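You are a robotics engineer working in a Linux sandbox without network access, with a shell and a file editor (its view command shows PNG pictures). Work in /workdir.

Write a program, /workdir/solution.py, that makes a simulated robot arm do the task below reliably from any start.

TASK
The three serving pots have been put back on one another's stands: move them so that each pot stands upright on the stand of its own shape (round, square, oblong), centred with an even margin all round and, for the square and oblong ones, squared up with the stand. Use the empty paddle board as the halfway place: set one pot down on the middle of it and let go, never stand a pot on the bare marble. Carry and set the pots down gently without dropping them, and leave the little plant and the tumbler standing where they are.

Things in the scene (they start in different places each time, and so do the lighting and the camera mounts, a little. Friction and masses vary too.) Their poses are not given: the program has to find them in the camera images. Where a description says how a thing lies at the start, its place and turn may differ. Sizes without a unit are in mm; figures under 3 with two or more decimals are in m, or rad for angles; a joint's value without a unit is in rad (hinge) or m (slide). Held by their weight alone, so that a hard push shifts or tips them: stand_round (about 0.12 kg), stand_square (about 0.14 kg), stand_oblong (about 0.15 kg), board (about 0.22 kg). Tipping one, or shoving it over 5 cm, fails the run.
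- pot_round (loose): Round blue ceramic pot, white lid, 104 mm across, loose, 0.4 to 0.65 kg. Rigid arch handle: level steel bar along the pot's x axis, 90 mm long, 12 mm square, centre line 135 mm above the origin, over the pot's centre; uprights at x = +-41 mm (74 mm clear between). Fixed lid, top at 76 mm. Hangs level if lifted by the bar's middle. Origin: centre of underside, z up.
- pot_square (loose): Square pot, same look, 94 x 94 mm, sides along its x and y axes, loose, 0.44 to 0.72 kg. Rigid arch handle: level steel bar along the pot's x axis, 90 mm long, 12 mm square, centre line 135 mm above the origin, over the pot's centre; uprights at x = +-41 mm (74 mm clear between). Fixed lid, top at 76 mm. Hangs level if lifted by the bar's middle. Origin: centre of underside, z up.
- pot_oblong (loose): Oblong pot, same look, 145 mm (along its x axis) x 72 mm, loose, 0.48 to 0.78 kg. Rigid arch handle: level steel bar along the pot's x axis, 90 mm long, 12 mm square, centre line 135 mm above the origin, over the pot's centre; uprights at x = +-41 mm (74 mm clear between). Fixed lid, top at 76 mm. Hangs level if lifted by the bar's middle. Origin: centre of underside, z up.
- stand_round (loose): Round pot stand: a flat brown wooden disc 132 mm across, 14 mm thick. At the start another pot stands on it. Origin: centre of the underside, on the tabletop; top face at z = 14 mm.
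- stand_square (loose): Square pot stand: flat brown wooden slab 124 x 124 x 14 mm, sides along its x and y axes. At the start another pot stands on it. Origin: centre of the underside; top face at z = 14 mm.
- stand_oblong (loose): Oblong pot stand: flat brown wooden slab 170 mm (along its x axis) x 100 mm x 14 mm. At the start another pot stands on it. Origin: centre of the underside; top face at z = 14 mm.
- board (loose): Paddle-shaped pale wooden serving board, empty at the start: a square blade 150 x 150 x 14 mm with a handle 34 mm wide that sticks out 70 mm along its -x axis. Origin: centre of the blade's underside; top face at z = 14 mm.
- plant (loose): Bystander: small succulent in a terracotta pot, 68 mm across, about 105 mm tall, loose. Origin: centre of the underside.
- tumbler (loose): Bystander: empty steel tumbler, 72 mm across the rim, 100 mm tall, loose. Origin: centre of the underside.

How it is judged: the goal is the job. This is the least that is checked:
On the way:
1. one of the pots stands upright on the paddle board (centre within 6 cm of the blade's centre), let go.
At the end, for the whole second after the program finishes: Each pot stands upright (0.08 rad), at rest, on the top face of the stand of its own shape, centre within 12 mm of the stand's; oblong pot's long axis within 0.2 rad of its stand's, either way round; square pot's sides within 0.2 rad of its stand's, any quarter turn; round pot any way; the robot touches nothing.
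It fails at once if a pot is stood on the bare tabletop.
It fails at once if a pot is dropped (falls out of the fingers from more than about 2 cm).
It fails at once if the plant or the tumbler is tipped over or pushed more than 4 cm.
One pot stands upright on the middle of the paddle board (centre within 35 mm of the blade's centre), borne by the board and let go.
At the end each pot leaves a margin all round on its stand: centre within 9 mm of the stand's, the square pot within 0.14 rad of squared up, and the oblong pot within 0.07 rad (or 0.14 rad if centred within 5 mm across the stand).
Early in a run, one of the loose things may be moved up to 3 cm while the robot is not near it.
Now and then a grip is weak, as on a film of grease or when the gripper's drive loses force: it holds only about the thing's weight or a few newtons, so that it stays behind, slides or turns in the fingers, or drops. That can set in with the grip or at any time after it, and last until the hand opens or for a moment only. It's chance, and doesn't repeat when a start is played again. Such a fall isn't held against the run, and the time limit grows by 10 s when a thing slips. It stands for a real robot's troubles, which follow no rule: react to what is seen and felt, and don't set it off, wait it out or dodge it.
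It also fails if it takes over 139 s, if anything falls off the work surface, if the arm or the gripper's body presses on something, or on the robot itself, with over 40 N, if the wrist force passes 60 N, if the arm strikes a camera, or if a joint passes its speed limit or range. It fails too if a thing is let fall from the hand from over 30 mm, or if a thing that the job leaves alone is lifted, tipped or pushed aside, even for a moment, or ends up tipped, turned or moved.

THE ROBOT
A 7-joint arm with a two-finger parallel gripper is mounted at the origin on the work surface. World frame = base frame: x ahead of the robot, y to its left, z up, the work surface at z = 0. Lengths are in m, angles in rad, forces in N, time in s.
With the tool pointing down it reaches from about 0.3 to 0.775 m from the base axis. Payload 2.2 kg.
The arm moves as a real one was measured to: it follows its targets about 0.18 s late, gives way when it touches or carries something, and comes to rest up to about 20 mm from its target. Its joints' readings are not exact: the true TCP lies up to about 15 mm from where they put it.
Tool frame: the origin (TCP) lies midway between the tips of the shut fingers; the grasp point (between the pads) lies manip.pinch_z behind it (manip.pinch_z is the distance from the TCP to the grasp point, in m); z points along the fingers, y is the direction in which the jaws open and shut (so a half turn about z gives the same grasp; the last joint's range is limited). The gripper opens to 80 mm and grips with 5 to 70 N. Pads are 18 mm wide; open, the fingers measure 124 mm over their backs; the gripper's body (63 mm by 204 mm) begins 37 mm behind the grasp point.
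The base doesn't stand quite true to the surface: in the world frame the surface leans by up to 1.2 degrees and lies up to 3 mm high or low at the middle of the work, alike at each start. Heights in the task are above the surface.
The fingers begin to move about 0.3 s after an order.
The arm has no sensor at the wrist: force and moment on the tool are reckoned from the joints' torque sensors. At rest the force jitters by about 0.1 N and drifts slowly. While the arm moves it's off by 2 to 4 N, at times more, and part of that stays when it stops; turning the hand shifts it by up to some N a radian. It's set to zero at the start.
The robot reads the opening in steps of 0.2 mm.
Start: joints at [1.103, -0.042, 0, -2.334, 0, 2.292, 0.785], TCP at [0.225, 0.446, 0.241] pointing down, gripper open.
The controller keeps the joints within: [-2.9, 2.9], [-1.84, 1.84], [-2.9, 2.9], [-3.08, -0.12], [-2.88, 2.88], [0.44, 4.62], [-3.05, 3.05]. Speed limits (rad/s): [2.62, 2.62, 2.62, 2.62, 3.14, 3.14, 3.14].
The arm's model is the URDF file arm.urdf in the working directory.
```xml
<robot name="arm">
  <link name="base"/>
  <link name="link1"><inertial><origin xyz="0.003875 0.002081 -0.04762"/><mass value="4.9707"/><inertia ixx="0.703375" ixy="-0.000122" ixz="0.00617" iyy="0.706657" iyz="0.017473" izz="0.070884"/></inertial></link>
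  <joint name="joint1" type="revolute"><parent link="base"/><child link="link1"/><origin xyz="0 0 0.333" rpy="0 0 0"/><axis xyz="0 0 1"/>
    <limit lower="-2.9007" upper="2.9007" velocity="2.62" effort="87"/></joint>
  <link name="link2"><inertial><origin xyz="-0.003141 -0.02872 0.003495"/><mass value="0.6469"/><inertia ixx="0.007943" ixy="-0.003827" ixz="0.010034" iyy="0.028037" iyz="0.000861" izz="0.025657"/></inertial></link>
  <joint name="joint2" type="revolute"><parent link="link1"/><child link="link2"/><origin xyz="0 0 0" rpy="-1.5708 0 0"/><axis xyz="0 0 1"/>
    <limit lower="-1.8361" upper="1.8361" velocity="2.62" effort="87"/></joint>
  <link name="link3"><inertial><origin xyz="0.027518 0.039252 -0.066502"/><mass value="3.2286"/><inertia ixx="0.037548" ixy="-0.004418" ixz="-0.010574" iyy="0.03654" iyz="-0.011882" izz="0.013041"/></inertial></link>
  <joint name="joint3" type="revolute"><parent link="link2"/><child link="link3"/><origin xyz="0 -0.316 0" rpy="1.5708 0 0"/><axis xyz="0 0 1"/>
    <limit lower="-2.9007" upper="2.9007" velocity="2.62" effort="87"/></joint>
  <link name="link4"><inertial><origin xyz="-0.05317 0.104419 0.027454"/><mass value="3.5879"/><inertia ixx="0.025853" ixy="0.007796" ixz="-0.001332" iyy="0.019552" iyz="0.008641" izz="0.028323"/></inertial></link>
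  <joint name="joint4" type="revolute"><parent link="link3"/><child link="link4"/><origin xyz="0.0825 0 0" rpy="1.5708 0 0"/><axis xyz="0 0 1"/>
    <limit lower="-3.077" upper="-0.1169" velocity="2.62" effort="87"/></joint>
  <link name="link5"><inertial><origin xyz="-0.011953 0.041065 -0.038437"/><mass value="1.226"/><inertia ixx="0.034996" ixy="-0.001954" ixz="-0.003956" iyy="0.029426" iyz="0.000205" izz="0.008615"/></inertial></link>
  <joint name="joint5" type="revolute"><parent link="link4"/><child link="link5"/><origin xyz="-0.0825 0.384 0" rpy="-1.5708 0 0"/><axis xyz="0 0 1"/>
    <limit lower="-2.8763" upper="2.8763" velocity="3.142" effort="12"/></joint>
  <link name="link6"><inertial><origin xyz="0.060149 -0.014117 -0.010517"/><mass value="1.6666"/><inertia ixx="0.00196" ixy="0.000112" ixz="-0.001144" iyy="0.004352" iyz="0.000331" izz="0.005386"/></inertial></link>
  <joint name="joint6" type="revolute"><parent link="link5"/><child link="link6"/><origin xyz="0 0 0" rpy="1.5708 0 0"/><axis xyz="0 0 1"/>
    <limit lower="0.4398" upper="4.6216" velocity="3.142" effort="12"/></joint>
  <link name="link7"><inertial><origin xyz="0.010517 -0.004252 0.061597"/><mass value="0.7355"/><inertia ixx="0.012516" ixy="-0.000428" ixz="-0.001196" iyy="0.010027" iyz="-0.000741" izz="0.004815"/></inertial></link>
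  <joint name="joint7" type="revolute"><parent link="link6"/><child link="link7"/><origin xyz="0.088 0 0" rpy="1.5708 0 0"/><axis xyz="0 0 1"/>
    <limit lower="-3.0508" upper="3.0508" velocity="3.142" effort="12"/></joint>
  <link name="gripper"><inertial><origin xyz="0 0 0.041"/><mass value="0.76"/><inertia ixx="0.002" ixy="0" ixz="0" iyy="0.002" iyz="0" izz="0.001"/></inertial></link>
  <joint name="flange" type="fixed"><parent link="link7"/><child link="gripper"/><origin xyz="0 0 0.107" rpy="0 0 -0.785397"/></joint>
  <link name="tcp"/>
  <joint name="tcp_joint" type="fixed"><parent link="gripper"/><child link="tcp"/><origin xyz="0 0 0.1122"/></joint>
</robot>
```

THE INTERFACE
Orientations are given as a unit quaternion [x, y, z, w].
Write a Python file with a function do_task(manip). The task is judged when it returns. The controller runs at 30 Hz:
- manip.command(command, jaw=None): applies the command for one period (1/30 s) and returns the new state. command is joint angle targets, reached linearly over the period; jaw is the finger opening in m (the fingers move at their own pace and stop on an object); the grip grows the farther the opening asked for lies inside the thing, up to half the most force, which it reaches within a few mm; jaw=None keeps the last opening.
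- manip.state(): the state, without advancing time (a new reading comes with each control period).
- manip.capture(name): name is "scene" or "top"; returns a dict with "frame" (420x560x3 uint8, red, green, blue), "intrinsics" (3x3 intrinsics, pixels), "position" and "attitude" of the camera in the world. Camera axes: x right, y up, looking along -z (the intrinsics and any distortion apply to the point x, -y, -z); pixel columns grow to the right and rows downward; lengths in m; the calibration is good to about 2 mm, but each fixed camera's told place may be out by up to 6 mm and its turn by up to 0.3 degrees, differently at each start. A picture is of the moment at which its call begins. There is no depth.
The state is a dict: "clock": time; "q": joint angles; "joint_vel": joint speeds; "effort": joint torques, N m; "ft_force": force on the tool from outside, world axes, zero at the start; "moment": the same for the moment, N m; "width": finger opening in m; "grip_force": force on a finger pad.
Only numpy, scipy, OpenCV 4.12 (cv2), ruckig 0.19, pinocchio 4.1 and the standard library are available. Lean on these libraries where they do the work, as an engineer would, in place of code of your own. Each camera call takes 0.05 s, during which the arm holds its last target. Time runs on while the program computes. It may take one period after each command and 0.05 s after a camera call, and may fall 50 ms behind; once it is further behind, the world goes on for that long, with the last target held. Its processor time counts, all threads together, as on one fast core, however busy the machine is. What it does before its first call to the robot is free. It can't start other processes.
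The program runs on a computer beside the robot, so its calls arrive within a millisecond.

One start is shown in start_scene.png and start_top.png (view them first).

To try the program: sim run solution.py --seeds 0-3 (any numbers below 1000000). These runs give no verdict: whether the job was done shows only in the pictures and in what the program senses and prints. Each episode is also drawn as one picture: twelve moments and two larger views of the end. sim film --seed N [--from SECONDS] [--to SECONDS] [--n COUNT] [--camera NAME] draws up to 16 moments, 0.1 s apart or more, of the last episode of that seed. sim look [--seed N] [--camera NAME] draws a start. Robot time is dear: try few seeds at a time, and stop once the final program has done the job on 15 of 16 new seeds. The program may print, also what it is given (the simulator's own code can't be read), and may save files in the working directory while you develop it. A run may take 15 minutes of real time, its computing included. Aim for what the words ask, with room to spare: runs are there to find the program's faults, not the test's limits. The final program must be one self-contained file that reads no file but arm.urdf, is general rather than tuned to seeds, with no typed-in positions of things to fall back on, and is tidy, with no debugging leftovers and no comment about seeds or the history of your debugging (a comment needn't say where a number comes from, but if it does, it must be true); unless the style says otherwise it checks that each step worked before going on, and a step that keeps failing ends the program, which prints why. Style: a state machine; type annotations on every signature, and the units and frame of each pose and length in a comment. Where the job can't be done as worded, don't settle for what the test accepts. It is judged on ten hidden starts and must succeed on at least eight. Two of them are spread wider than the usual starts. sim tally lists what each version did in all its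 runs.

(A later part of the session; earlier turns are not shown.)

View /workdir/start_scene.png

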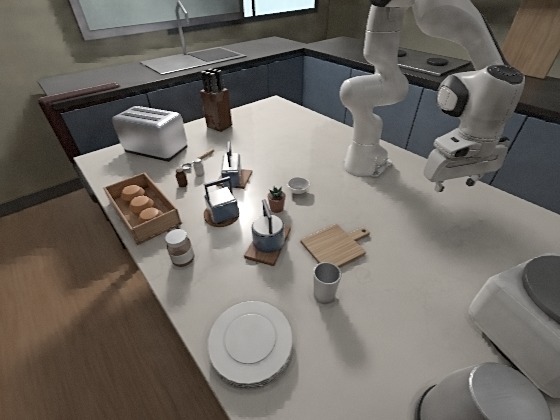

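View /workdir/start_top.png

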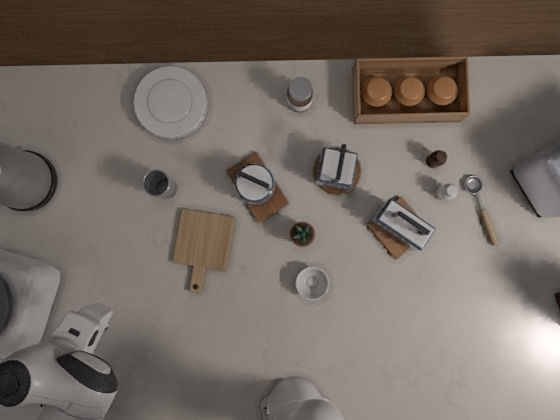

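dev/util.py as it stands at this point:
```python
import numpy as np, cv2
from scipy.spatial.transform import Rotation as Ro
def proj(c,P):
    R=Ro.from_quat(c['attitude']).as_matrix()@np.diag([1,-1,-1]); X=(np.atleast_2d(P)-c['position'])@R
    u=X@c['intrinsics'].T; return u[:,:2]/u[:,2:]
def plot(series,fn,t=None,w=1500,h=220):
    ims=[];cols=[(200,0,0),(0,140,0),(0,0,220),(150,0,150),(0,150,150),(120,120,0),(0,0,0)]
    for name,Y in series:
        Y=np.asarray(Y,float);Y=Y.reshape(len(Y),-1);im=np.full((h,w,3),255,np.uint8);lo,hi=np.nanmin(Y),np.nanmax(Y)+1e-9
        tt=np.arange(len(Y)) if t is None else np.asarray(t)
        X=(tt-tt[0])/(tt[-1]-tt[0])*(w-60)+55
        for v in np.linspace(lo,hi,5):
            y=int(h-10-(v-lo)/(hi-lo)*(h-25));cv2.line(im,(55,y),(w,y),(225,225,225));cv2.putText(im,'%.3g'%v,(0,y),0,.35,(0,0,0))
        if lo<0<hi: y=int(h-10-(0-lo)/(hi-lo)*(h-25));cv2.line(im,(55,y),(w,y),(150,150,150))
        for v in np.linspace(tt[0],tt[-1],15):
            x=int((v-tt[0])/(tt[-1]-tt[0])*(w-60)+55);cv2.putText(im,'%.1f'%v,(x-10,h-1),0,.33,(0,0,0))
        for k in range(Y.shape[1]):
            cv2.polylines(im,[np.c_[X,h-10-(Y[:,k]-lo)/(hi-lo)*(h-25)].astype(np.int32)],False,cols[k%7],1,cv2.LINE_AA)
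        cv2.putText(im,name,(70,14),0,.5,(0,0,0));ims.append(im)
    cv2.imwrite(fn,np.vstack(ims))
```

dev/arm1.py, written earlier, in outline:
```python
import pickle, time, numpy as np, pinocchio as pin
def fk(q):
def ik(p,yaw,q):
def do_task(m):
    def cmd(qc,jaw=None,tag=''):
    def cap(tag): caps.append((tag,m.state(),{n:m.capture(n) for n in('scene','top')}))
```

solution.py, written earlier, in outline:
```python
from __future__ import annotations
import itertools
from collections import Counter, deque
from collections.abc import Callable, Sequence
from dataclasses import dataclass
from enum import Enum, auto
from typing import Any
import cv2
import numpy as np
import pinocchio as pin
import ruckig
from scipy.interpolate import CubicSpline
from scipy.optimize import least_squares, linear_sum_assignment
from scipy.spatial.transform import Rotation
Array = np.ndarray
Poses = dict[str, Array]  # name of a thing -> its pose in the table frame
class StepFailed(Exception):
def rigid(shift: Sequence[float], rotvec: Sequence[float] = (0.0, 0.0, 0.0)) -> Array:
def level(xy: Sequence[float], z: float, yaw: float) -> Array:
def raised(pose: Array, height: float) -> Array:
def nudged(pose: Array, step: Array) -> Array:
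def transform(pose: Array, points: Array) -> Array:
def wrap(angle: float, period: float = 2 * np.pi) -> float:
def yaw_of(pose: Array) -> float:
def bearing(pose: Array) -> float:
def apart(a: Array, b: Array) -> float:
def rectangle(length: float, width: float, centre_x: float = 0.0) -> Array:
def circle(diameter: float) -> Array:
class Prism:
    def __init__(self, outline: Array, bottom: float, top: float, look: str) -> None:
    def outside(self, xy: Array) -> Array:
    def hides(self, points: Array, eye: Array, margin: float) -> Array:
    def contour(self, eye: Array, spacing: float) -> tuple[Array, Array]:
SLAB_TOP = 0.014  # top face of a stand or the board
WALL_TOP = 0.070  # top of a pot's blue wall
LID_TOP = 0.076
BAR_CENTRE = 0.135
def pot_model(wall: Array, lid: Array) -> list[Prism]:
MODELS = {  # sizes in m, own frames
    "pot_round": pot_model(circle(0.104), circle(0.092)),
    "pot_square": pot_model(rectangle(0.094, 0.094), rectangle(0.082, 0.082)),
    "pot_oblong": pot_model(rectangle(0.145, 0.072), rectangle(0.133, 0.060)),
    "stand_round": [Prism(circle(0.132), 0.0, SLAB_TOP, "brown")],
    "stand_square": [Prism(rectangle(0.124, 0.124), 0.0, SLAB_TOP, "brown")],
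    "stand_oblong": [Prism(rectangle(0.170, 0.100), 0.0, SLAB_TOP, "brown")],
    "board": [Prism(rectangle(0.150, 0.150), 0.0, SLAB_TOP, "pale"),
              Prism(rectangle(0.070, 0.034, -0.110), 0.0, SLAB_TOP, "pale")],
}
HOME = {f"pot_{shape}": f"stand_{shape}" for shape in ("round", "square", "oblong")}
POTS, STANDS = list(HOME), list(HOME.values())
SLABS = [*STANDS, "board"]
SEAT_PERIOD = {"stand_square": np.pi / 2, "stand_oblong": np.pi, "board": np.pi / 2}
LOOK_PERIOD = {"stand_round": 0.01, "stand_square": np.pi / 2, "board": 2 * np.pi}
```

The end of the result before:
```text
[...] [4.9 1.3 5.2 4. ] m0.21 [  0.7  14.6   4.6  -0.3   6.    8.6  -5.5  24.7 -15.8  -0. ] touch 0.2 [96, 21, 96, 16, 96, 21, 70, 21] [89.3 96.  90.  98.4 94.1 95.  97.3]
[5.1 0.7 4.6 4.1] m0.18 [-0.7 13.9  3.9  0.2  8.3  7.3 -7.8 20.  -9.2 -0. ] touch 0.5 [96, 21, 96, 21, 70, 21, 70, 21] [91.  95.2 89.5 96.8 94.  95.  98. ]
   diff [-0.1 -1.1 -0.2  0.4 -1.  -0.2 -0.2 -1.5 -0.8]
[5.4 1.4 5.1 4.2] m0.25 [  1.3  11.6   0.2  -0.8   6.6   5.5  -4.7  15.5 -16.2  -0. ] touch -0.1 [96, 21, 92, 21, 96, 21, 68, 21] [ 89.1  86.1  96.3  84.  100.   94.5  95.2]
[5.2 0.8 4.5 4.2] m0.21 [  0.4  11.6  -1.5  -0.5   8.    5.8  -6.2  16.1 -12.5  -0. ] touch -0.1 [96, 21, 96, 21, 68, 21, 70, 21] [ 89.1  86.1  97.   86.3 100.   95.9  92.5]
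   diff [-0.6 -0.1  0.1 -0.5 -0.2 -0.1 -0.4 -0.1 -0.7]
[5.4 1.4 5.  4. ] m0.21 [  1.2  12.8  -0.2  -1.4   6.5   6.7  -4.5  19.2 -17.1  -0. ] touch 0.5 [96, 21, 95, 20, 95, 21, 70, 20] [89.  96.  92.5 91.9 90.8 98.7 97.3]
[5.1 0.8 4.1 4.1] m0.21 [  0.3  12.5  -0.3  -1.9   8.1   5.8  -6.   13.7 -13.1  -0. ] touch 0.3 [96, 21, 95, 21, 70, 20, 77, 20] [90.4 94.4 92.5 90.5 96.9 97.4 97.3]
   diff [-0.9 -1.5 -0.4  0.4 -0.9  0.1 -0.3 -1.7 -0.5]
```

```bash
cd /workdir; cat > dev/shim.py <<'E'


import pickle as _pk, time as _time
class _Spy:
    def __init__(s,m): s.m=m;s.pinch_z=m.pinch_z;s.log=[];s.job=None;s.tag='';s.surveys=[];s.shots={}
    def state(s): return s.m.state()
    def capture(s,n): s.shots[n]=r=s.m.capture(n);return r
    def command(s,c,j=None):
        r=s.m.command(c,j);a=s.job.arm;s.log.append((s.tag,np.array(c),a.due[0],j,r));return r
def _tag(name):
    f=getattr(Job,name)
    def g(self,*a):
        self.manip.tag=name
        try: return f(self,*a)
        finally:
            if name=='survey': self.manip.surveys.append((self.manip.state()['clock'],dict(self.manip.shots),dict(self.poses)))
            if name=='lift': print('      weight %.1f in-hand'%self.weight,np.round(self.pot_in_hand[:3,3]*1e3,1),'grip %.1f'%self.arm.state['grip_force'])
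            if name=='set_down':
                d=np.linalg.inv(self.poses[self.slab])@self.arm.hand()@self.pot_in_hand;print('      down at',np.round(d[:3,3]*1e3,1),'fz-empty %.1f'%(self.arm.lift(3)-self.empty_lift))
    setattr(Job,name,g)
for _n in('calibrate','survey','approach','grip','lift','carry','set_down','release','recover'): _tag(_n)
def do_task(manip):
    spy=_Spy(manip);job=spy.job=Job(spy)
    try: job.run()
    finally:
        fn='/workdir/data/run_%d.pkl'%_time.time_ns();print(fn)
        _pk.dump((spy.log,spy.surveys,job.rig.values,job.rig.told),open(fn,'wb'))
E
cat solution.py dev/shim.py > dev/logged.py; sim run dev/logged.py --seeds 0-1
```

```text
seed 0: ran (73.94 s, 3.24 s of it while the program computed)
  peaks (forces smoothed over 0.04 s; joint_speed as a share of its limit): {'wrist_N': 8.59, 'joint_speed': 0.58}
  printed:
    [  9.0 s] pot_round on stand_oblong, pot_square on stand_round, pot_oblong on stand_square; taking pot_round to board
          weight 5.6 in-hand [ 1.000e-01  0.000e+00 -1.338e+02] grip 35.0
          down at [ 1.1 -0.4 14.3] fz-empty -2.5
    [ 24.6 s] pot_round on board, pot_square on stand_round, pot_oblong on stand_square; taking pot_oblong to stand_oblong
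          weight 5.0 in-hand [-1.000e-01  0.000e+00 -1.336e+02] grip 35.0
          down at [-1.   0.1 14.3] fz-empty -1.4
    [ 41.3 s] pot_round on board, pot_square on stand_round, pot_oblong 1.8 mm and 0.004 rad off; taking pot_square to stand_square
          weight 6.5 in-hand [   0.3    0.  -133.3] grip 35.0
          down at [ 1.1 -0.2 13.5] fz-empty -2.1
    [ 56.9 s] pot_round on board, pot_square 2.5 mm and 0.002 rad off, pot_oblong 2.1 mm and 0.000 rad off; taking pot_round to stand_round
          weight 6.4 in-hand [  -0.3    0.  -133.7] grip 35.0
          down at [ 1.2  0.3 13.9] fz-empty -2.7
    [ 72.6 s] done: pot_round 2.0 mm and 0.000 rad off, pot_square 2.3 mm and 0.006 rad off, pot_oblong 2.0 mm and 0.004 rad off
    /workdir/data/run_1799214283561888630.pkl
seed 1: ran (72.23 s, 3.23 s of it while the program computed)
  peaks (forces smoothed over 0.04 s; joint_speed as a share of its limit): {'wrist_N': 8.19, 'joint_speed': 0.59}
  printed:
    [  9.0 s] pot_round on stand_oblong, pot_square on stand_round, pot_oblong on stand_square; taking pot_square to board
          weight 7.0 in-hand [   0.3    0.  -133.4] grip 35.0
          down at [ 1.3 -1.7 14.2] fz-empty -1.5
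    [ 25.7 s] pot_round on stand_oblong, pot_square on board, pot_oblong on stand_square; taking pot_round to stand_round
          weight 4.9 in-hand [  -0.5    0.  -133.4] grip 35.0
          down at [ 0.9  0.7 13.6] fz-empty -0.9
    [ 40.4 s] pot_round 0.9 mm and 0.000 rad off, pot_square on board, pot_oblong on stand_square; taking pot_oblong to stand_oblong
          weight 7.2 in-hand [   0.3    0.  -133.4] grip 35.0
          down at [ 1.7  0.2 16.7] fz-empty -3.6
    [ 55.1 s] pot_round 0.9 mm and 0.000 rad off, pot_square on board, pot_oblong 1.7 mm and 0.003 rad off; taking pot_square to stand_square
          weight 4.6 in-hand [  -0.8    0.  -133.6] grip 35.0
          down at [-0.8 -1.2 15. ] fz-empty -0.9
    [ 70.9 s] done: pot_round 0.5 mm and 0.000 rad off, pot_square 1.6 mm and 0.010 rad off, pot_oblong 2.1 mm and 0.004 rad off
    /workdir/data/run_1799214282546506454.pkl
seed 0 drawn, picture: /workdir/pics/film_40_0.png
seed 1 drawn, picture: /workdir/pics/film_40_1.png
2 run
```

```bash
cd /workdir; cat > dev/pl.py <<'E'
import sys;sys.path[:0]=['dev','.']
from util import *;from solution import *
import pickle
log,sv,vals,told=pickle.load(open(sys.argv[1],'rb'));rig=Rig(told,.0088);rig.correct(vals)
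a,b=map(float,sys.argv[2:4]);log=[l for l in log if a<=l[4]['clock']<=b]
t=[l[4]['clock'] for l in log]
P=np.array([rig.hand(l[4]['q'])[:3,3] for l in log]);C=np.array([rig.hand(l[2])[:3,3] for l in log])
plot([('z',P[:,2]*1e3),('vel',np.gradient(P,t,axis=0)*1e3),('pos err',np.clip(1e3*(P-C),-8,8)),('f',[l[4]['ft_force'] for l in log]),('w',np.clip([l[4]['width']*1e3 for l in log],0,20)),('grip',[l[4]['grip_force'] for l in log])],'/tmp/c.png',t,h=190,w=1700)
print([(round(l[4]['clock'],1),l[0]) for l,p in zip(log[1:],log) if l[0]!=p[0]])
E
python3 dev/pl.py data/run_1799214282546506454.pkl 40 56
```

View /workdir/pics/film_40_1.png

View /tmp/c.png

```text
[(43.9, 'grip'), (44.8, 'lift'), (46.0, 'carry'), (50.1, 'set_down'), (51.8, 'release'), (53.2, 'survey'), (55.1, 'approach')]
```

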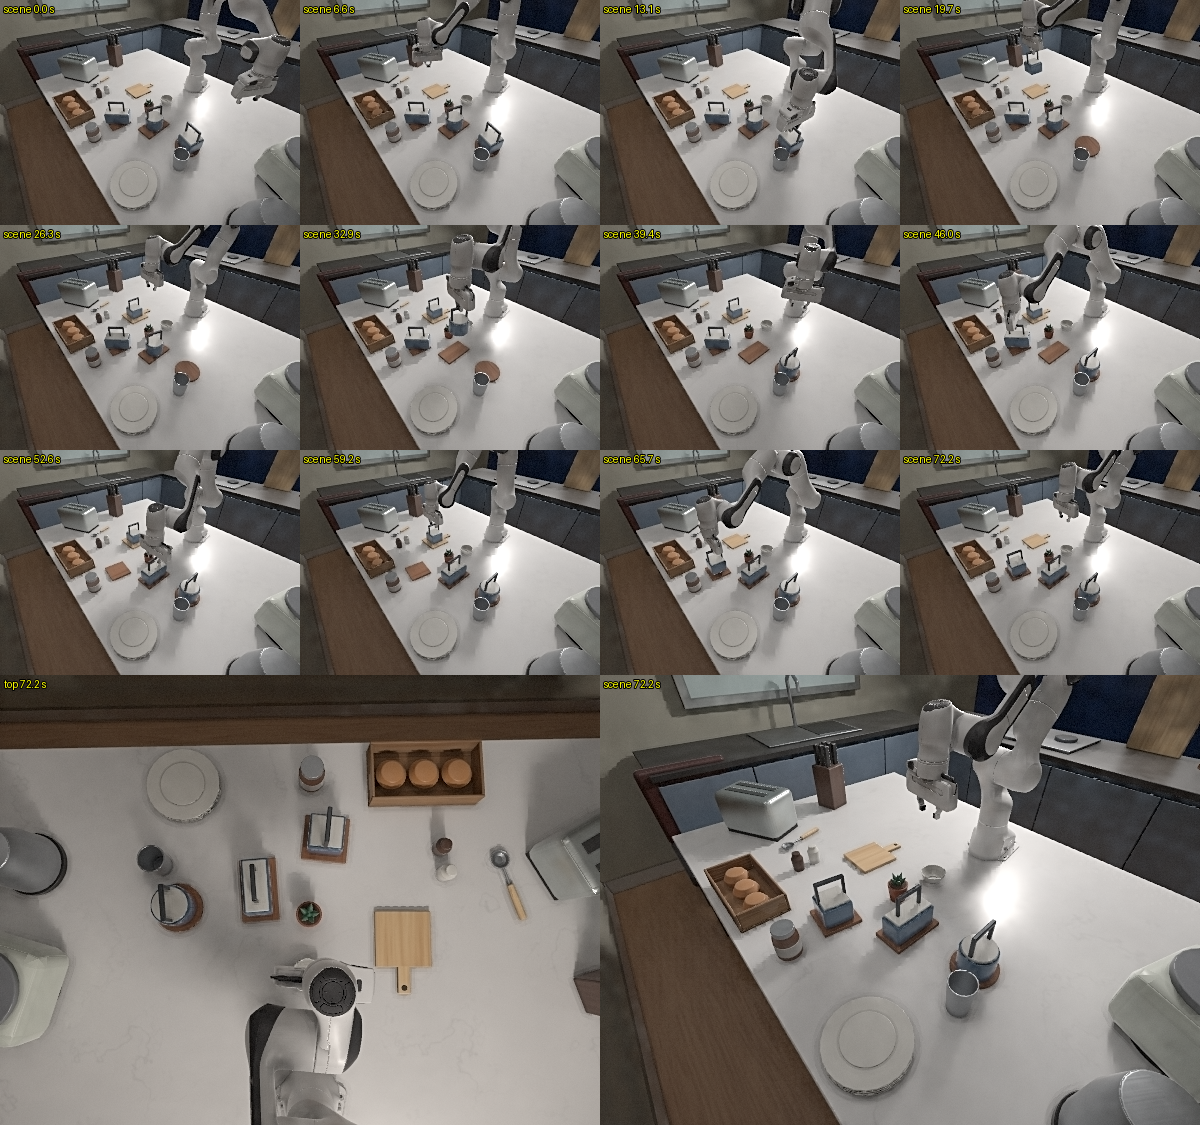

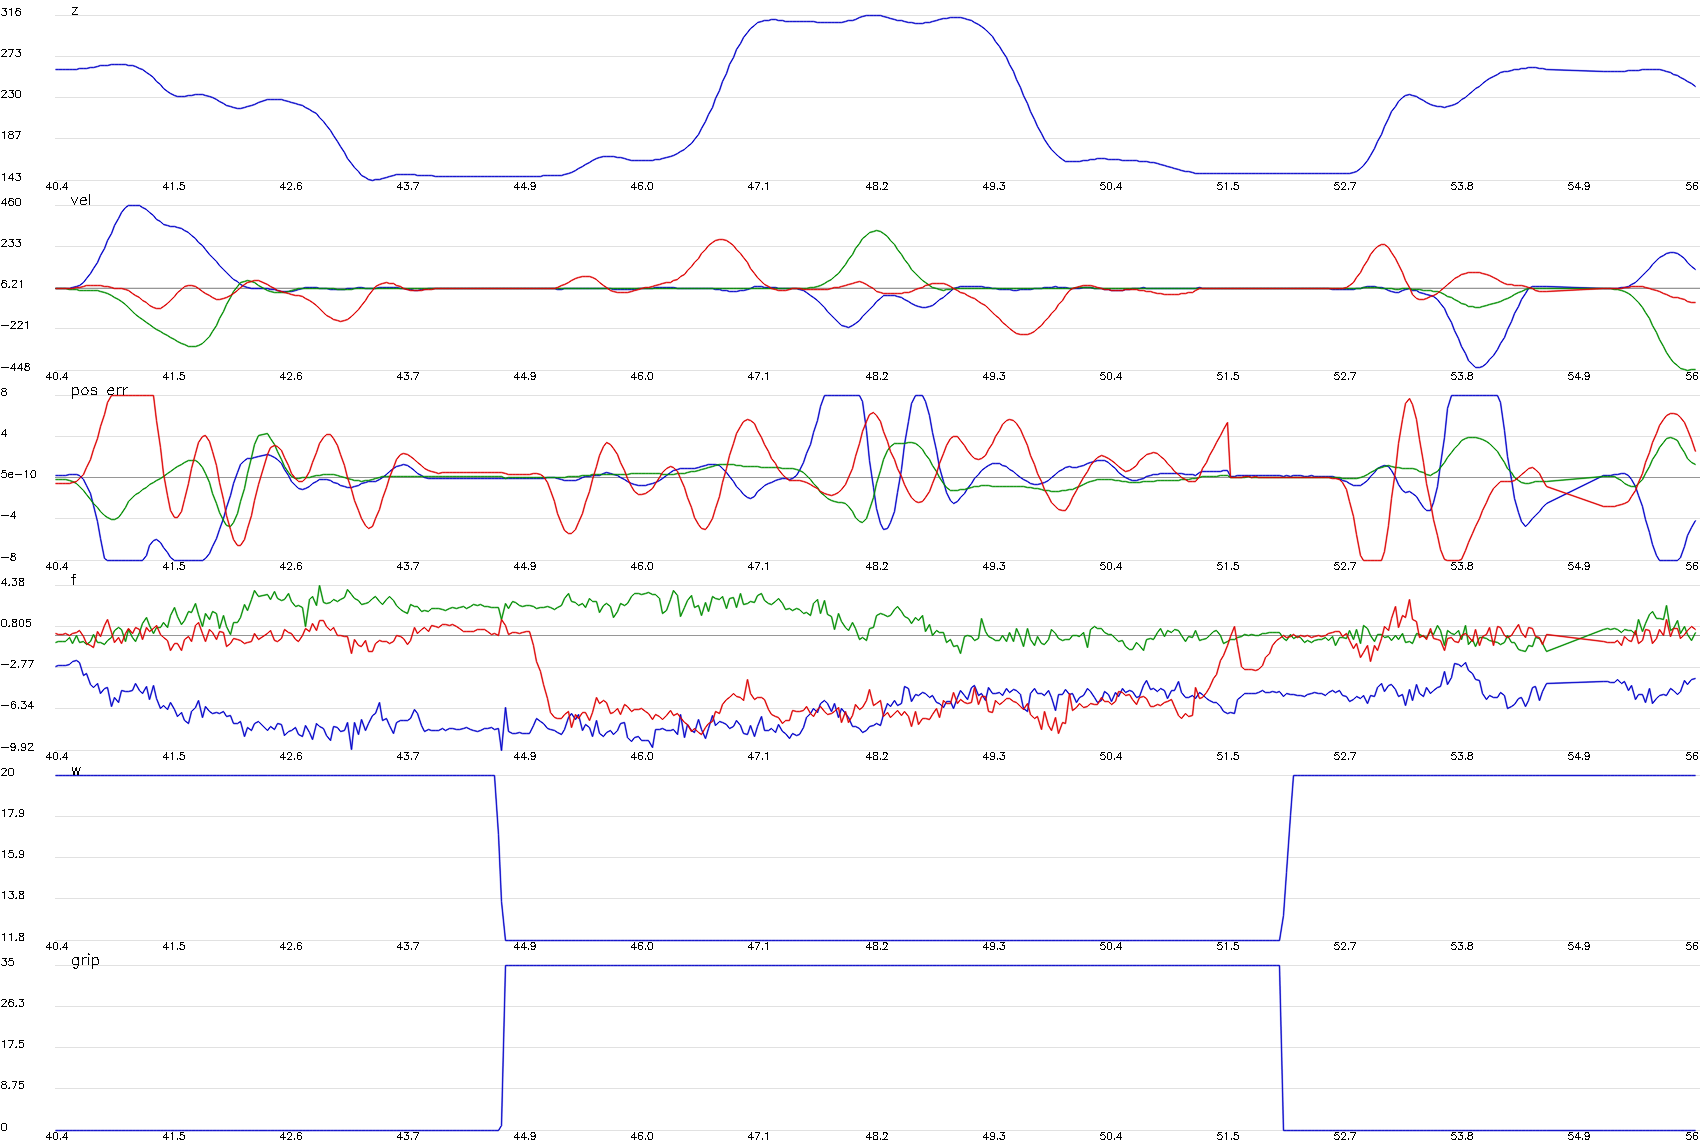

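```bash
cd /workdir; cat > /tmp/id.py <<'E'
import sys;sys.path.insert(0,'dev')
from util import *;from arm1 import *
import pickle,glob
np.set_printoptions(precision=2,suppress=True,linewidth=160)
S=[]
for f in sorted(glob.glob('data/run_*'))[:2]:
    log=pickle.load(open(f,'rb'))[0]
    t=np.array([l[4]['clock'] for l in log]);Q=np.array([l[4]['q'] for l in log]);C=np.array([l[1] for l in log])
    Vn=np.gradient(Q,t,axis=0);A=np.gradient(Vn,t,axis=0)
    ok=[i for i in range(6,len(t)-3) if log[i][0] in('calibrate','survey','approach') and t[i+2]-t[i-5]<.24]
    S.append((t,Q,C,Vn,A,ok))
for delay in (0.016,0.033,0.05,0.066,0.08):
    rows=[];y=[]
    for t,Q,C,Vn,A,ok in S:
      Cd=np.array([np.interp(t-delay,t,C[:,j]) for j in range(7)]).T;e=Cd-Q
      for i in ok:
        J=pin.computeFrameJacobian(M,D,Q[i],M.getFrameId('gripper'),pin.LOCAL_WORLD_ALIGNED).copy();Pt=J[:3].T@J[:3];Pr=J[3:].T@J[3:]
        dyn=pin.rnea(M,D,Q[i],Vn[i],A[i]).copy()-pin.computeGeneralizedGravity(M,D,Q[i])
        for j in range(7):
            if abs(Vn[i,j])<0.01: continue
            r=np.zeros(7*5+4);r[j]=e[i,j];r[7+j]=-Vn[i,j];r[14+j]=-np.sign(Vn[i,j]);r[21+j]=1;r[28+j]=-A[i,j]
            r[35]=(Pt@e[i])[j];r[36]=(Pr@e[i])[j];r[37]=-(Pt@Vn[i])[j];r[38]=-(Pr@Vn[i])[j]
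            rows.append(r);y.append(dyn[j])
    R=np.array(rows);y=np.array(y)
    Kq=np.array([40,30,50,25,35,25,10.]);y2=y-R[:,:7]@Kq
    x=np.linalg.lstsq(R[:,7:],y2,rcond=None)[0];print(delay,np.std(R[:,7:]@x-y2),'\n',x[:28].reshape(4,7),x[28:])
E
python3 /tmp/id.py
```

```text
0.016 0.35623886137086885 
 [[ 7.3   6.96 -5.2   6.26  1.37  3.72  1.65]
 [ 0.61  0.82  0.89  0.97  0.73  0.43  0.32]
 [ 0.23  1.06 -0.1  -1.13  0.    0.02 -0.02]
 [ 0.27  0.34 -0.03  0.5   0.35  0.31  0.13]] [234.19   4.26  26.89   0.71]
0.033 0.2742425211912801 
 [[ 6.52  6.65 -0.95  6.06  1.34  3.3   1.46]
 [ 0.62  0.88  0.8   0.95  0.77  0.45  0.36]
 [ 0.22  1.17 -0.07 -1.22 -0.   -0.01 -0.03]
 [ 0.22  0.3  -0.02  0.38  0.24  0.24  0.1 ]] [281.1    6.74  30.41   1.06]
0.05 0.21382525719357243 
 [[ 5.67  6.29  2.75  5.83  1.07  2.79  1.26]
 [ 0.65  0.96  0.73  0.93  0.81  0.49  0.4 ]
 [ 0.21  1.29 -0.07 -1.3  -0.01 -0.04 -0.04]
 [ 0.15  0.25  0.04  0.25  0.16  0.17  0.07]] [328.98   9.37  32.49   1.35]
0.066 0.21481226402942552 
 [[ 4.83  5.89  7.89  5.6   0.67  2.35  1.08]
 [ 0.68  1.03  0.63  0.89  0.84  0.52  0.43]
 [ 0.18  1.34 -0.09 -1.32 -0.02 -0.05 -0.04]
 [ 0.    0.16  0.06  0.11  0.1   0.11  0.04]] [362.5   10.72  32.18   1.39]
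0.08 0.24135018278745304 
 [[ 4.08  5.49 12.19  5.35  0.02  2.01  0.93]
 [ 0.72  1.08  0.55  0.86  0.86  0.53  0.44]
 [ 0.16  1.35 -0.12 -1.31 -0.03 -0.06 -0.04]
 [-0.13  0.07  0.09  0.01  0.07  0.08  0.01]] [382.48  11.15  30.01   1.3 ]
```

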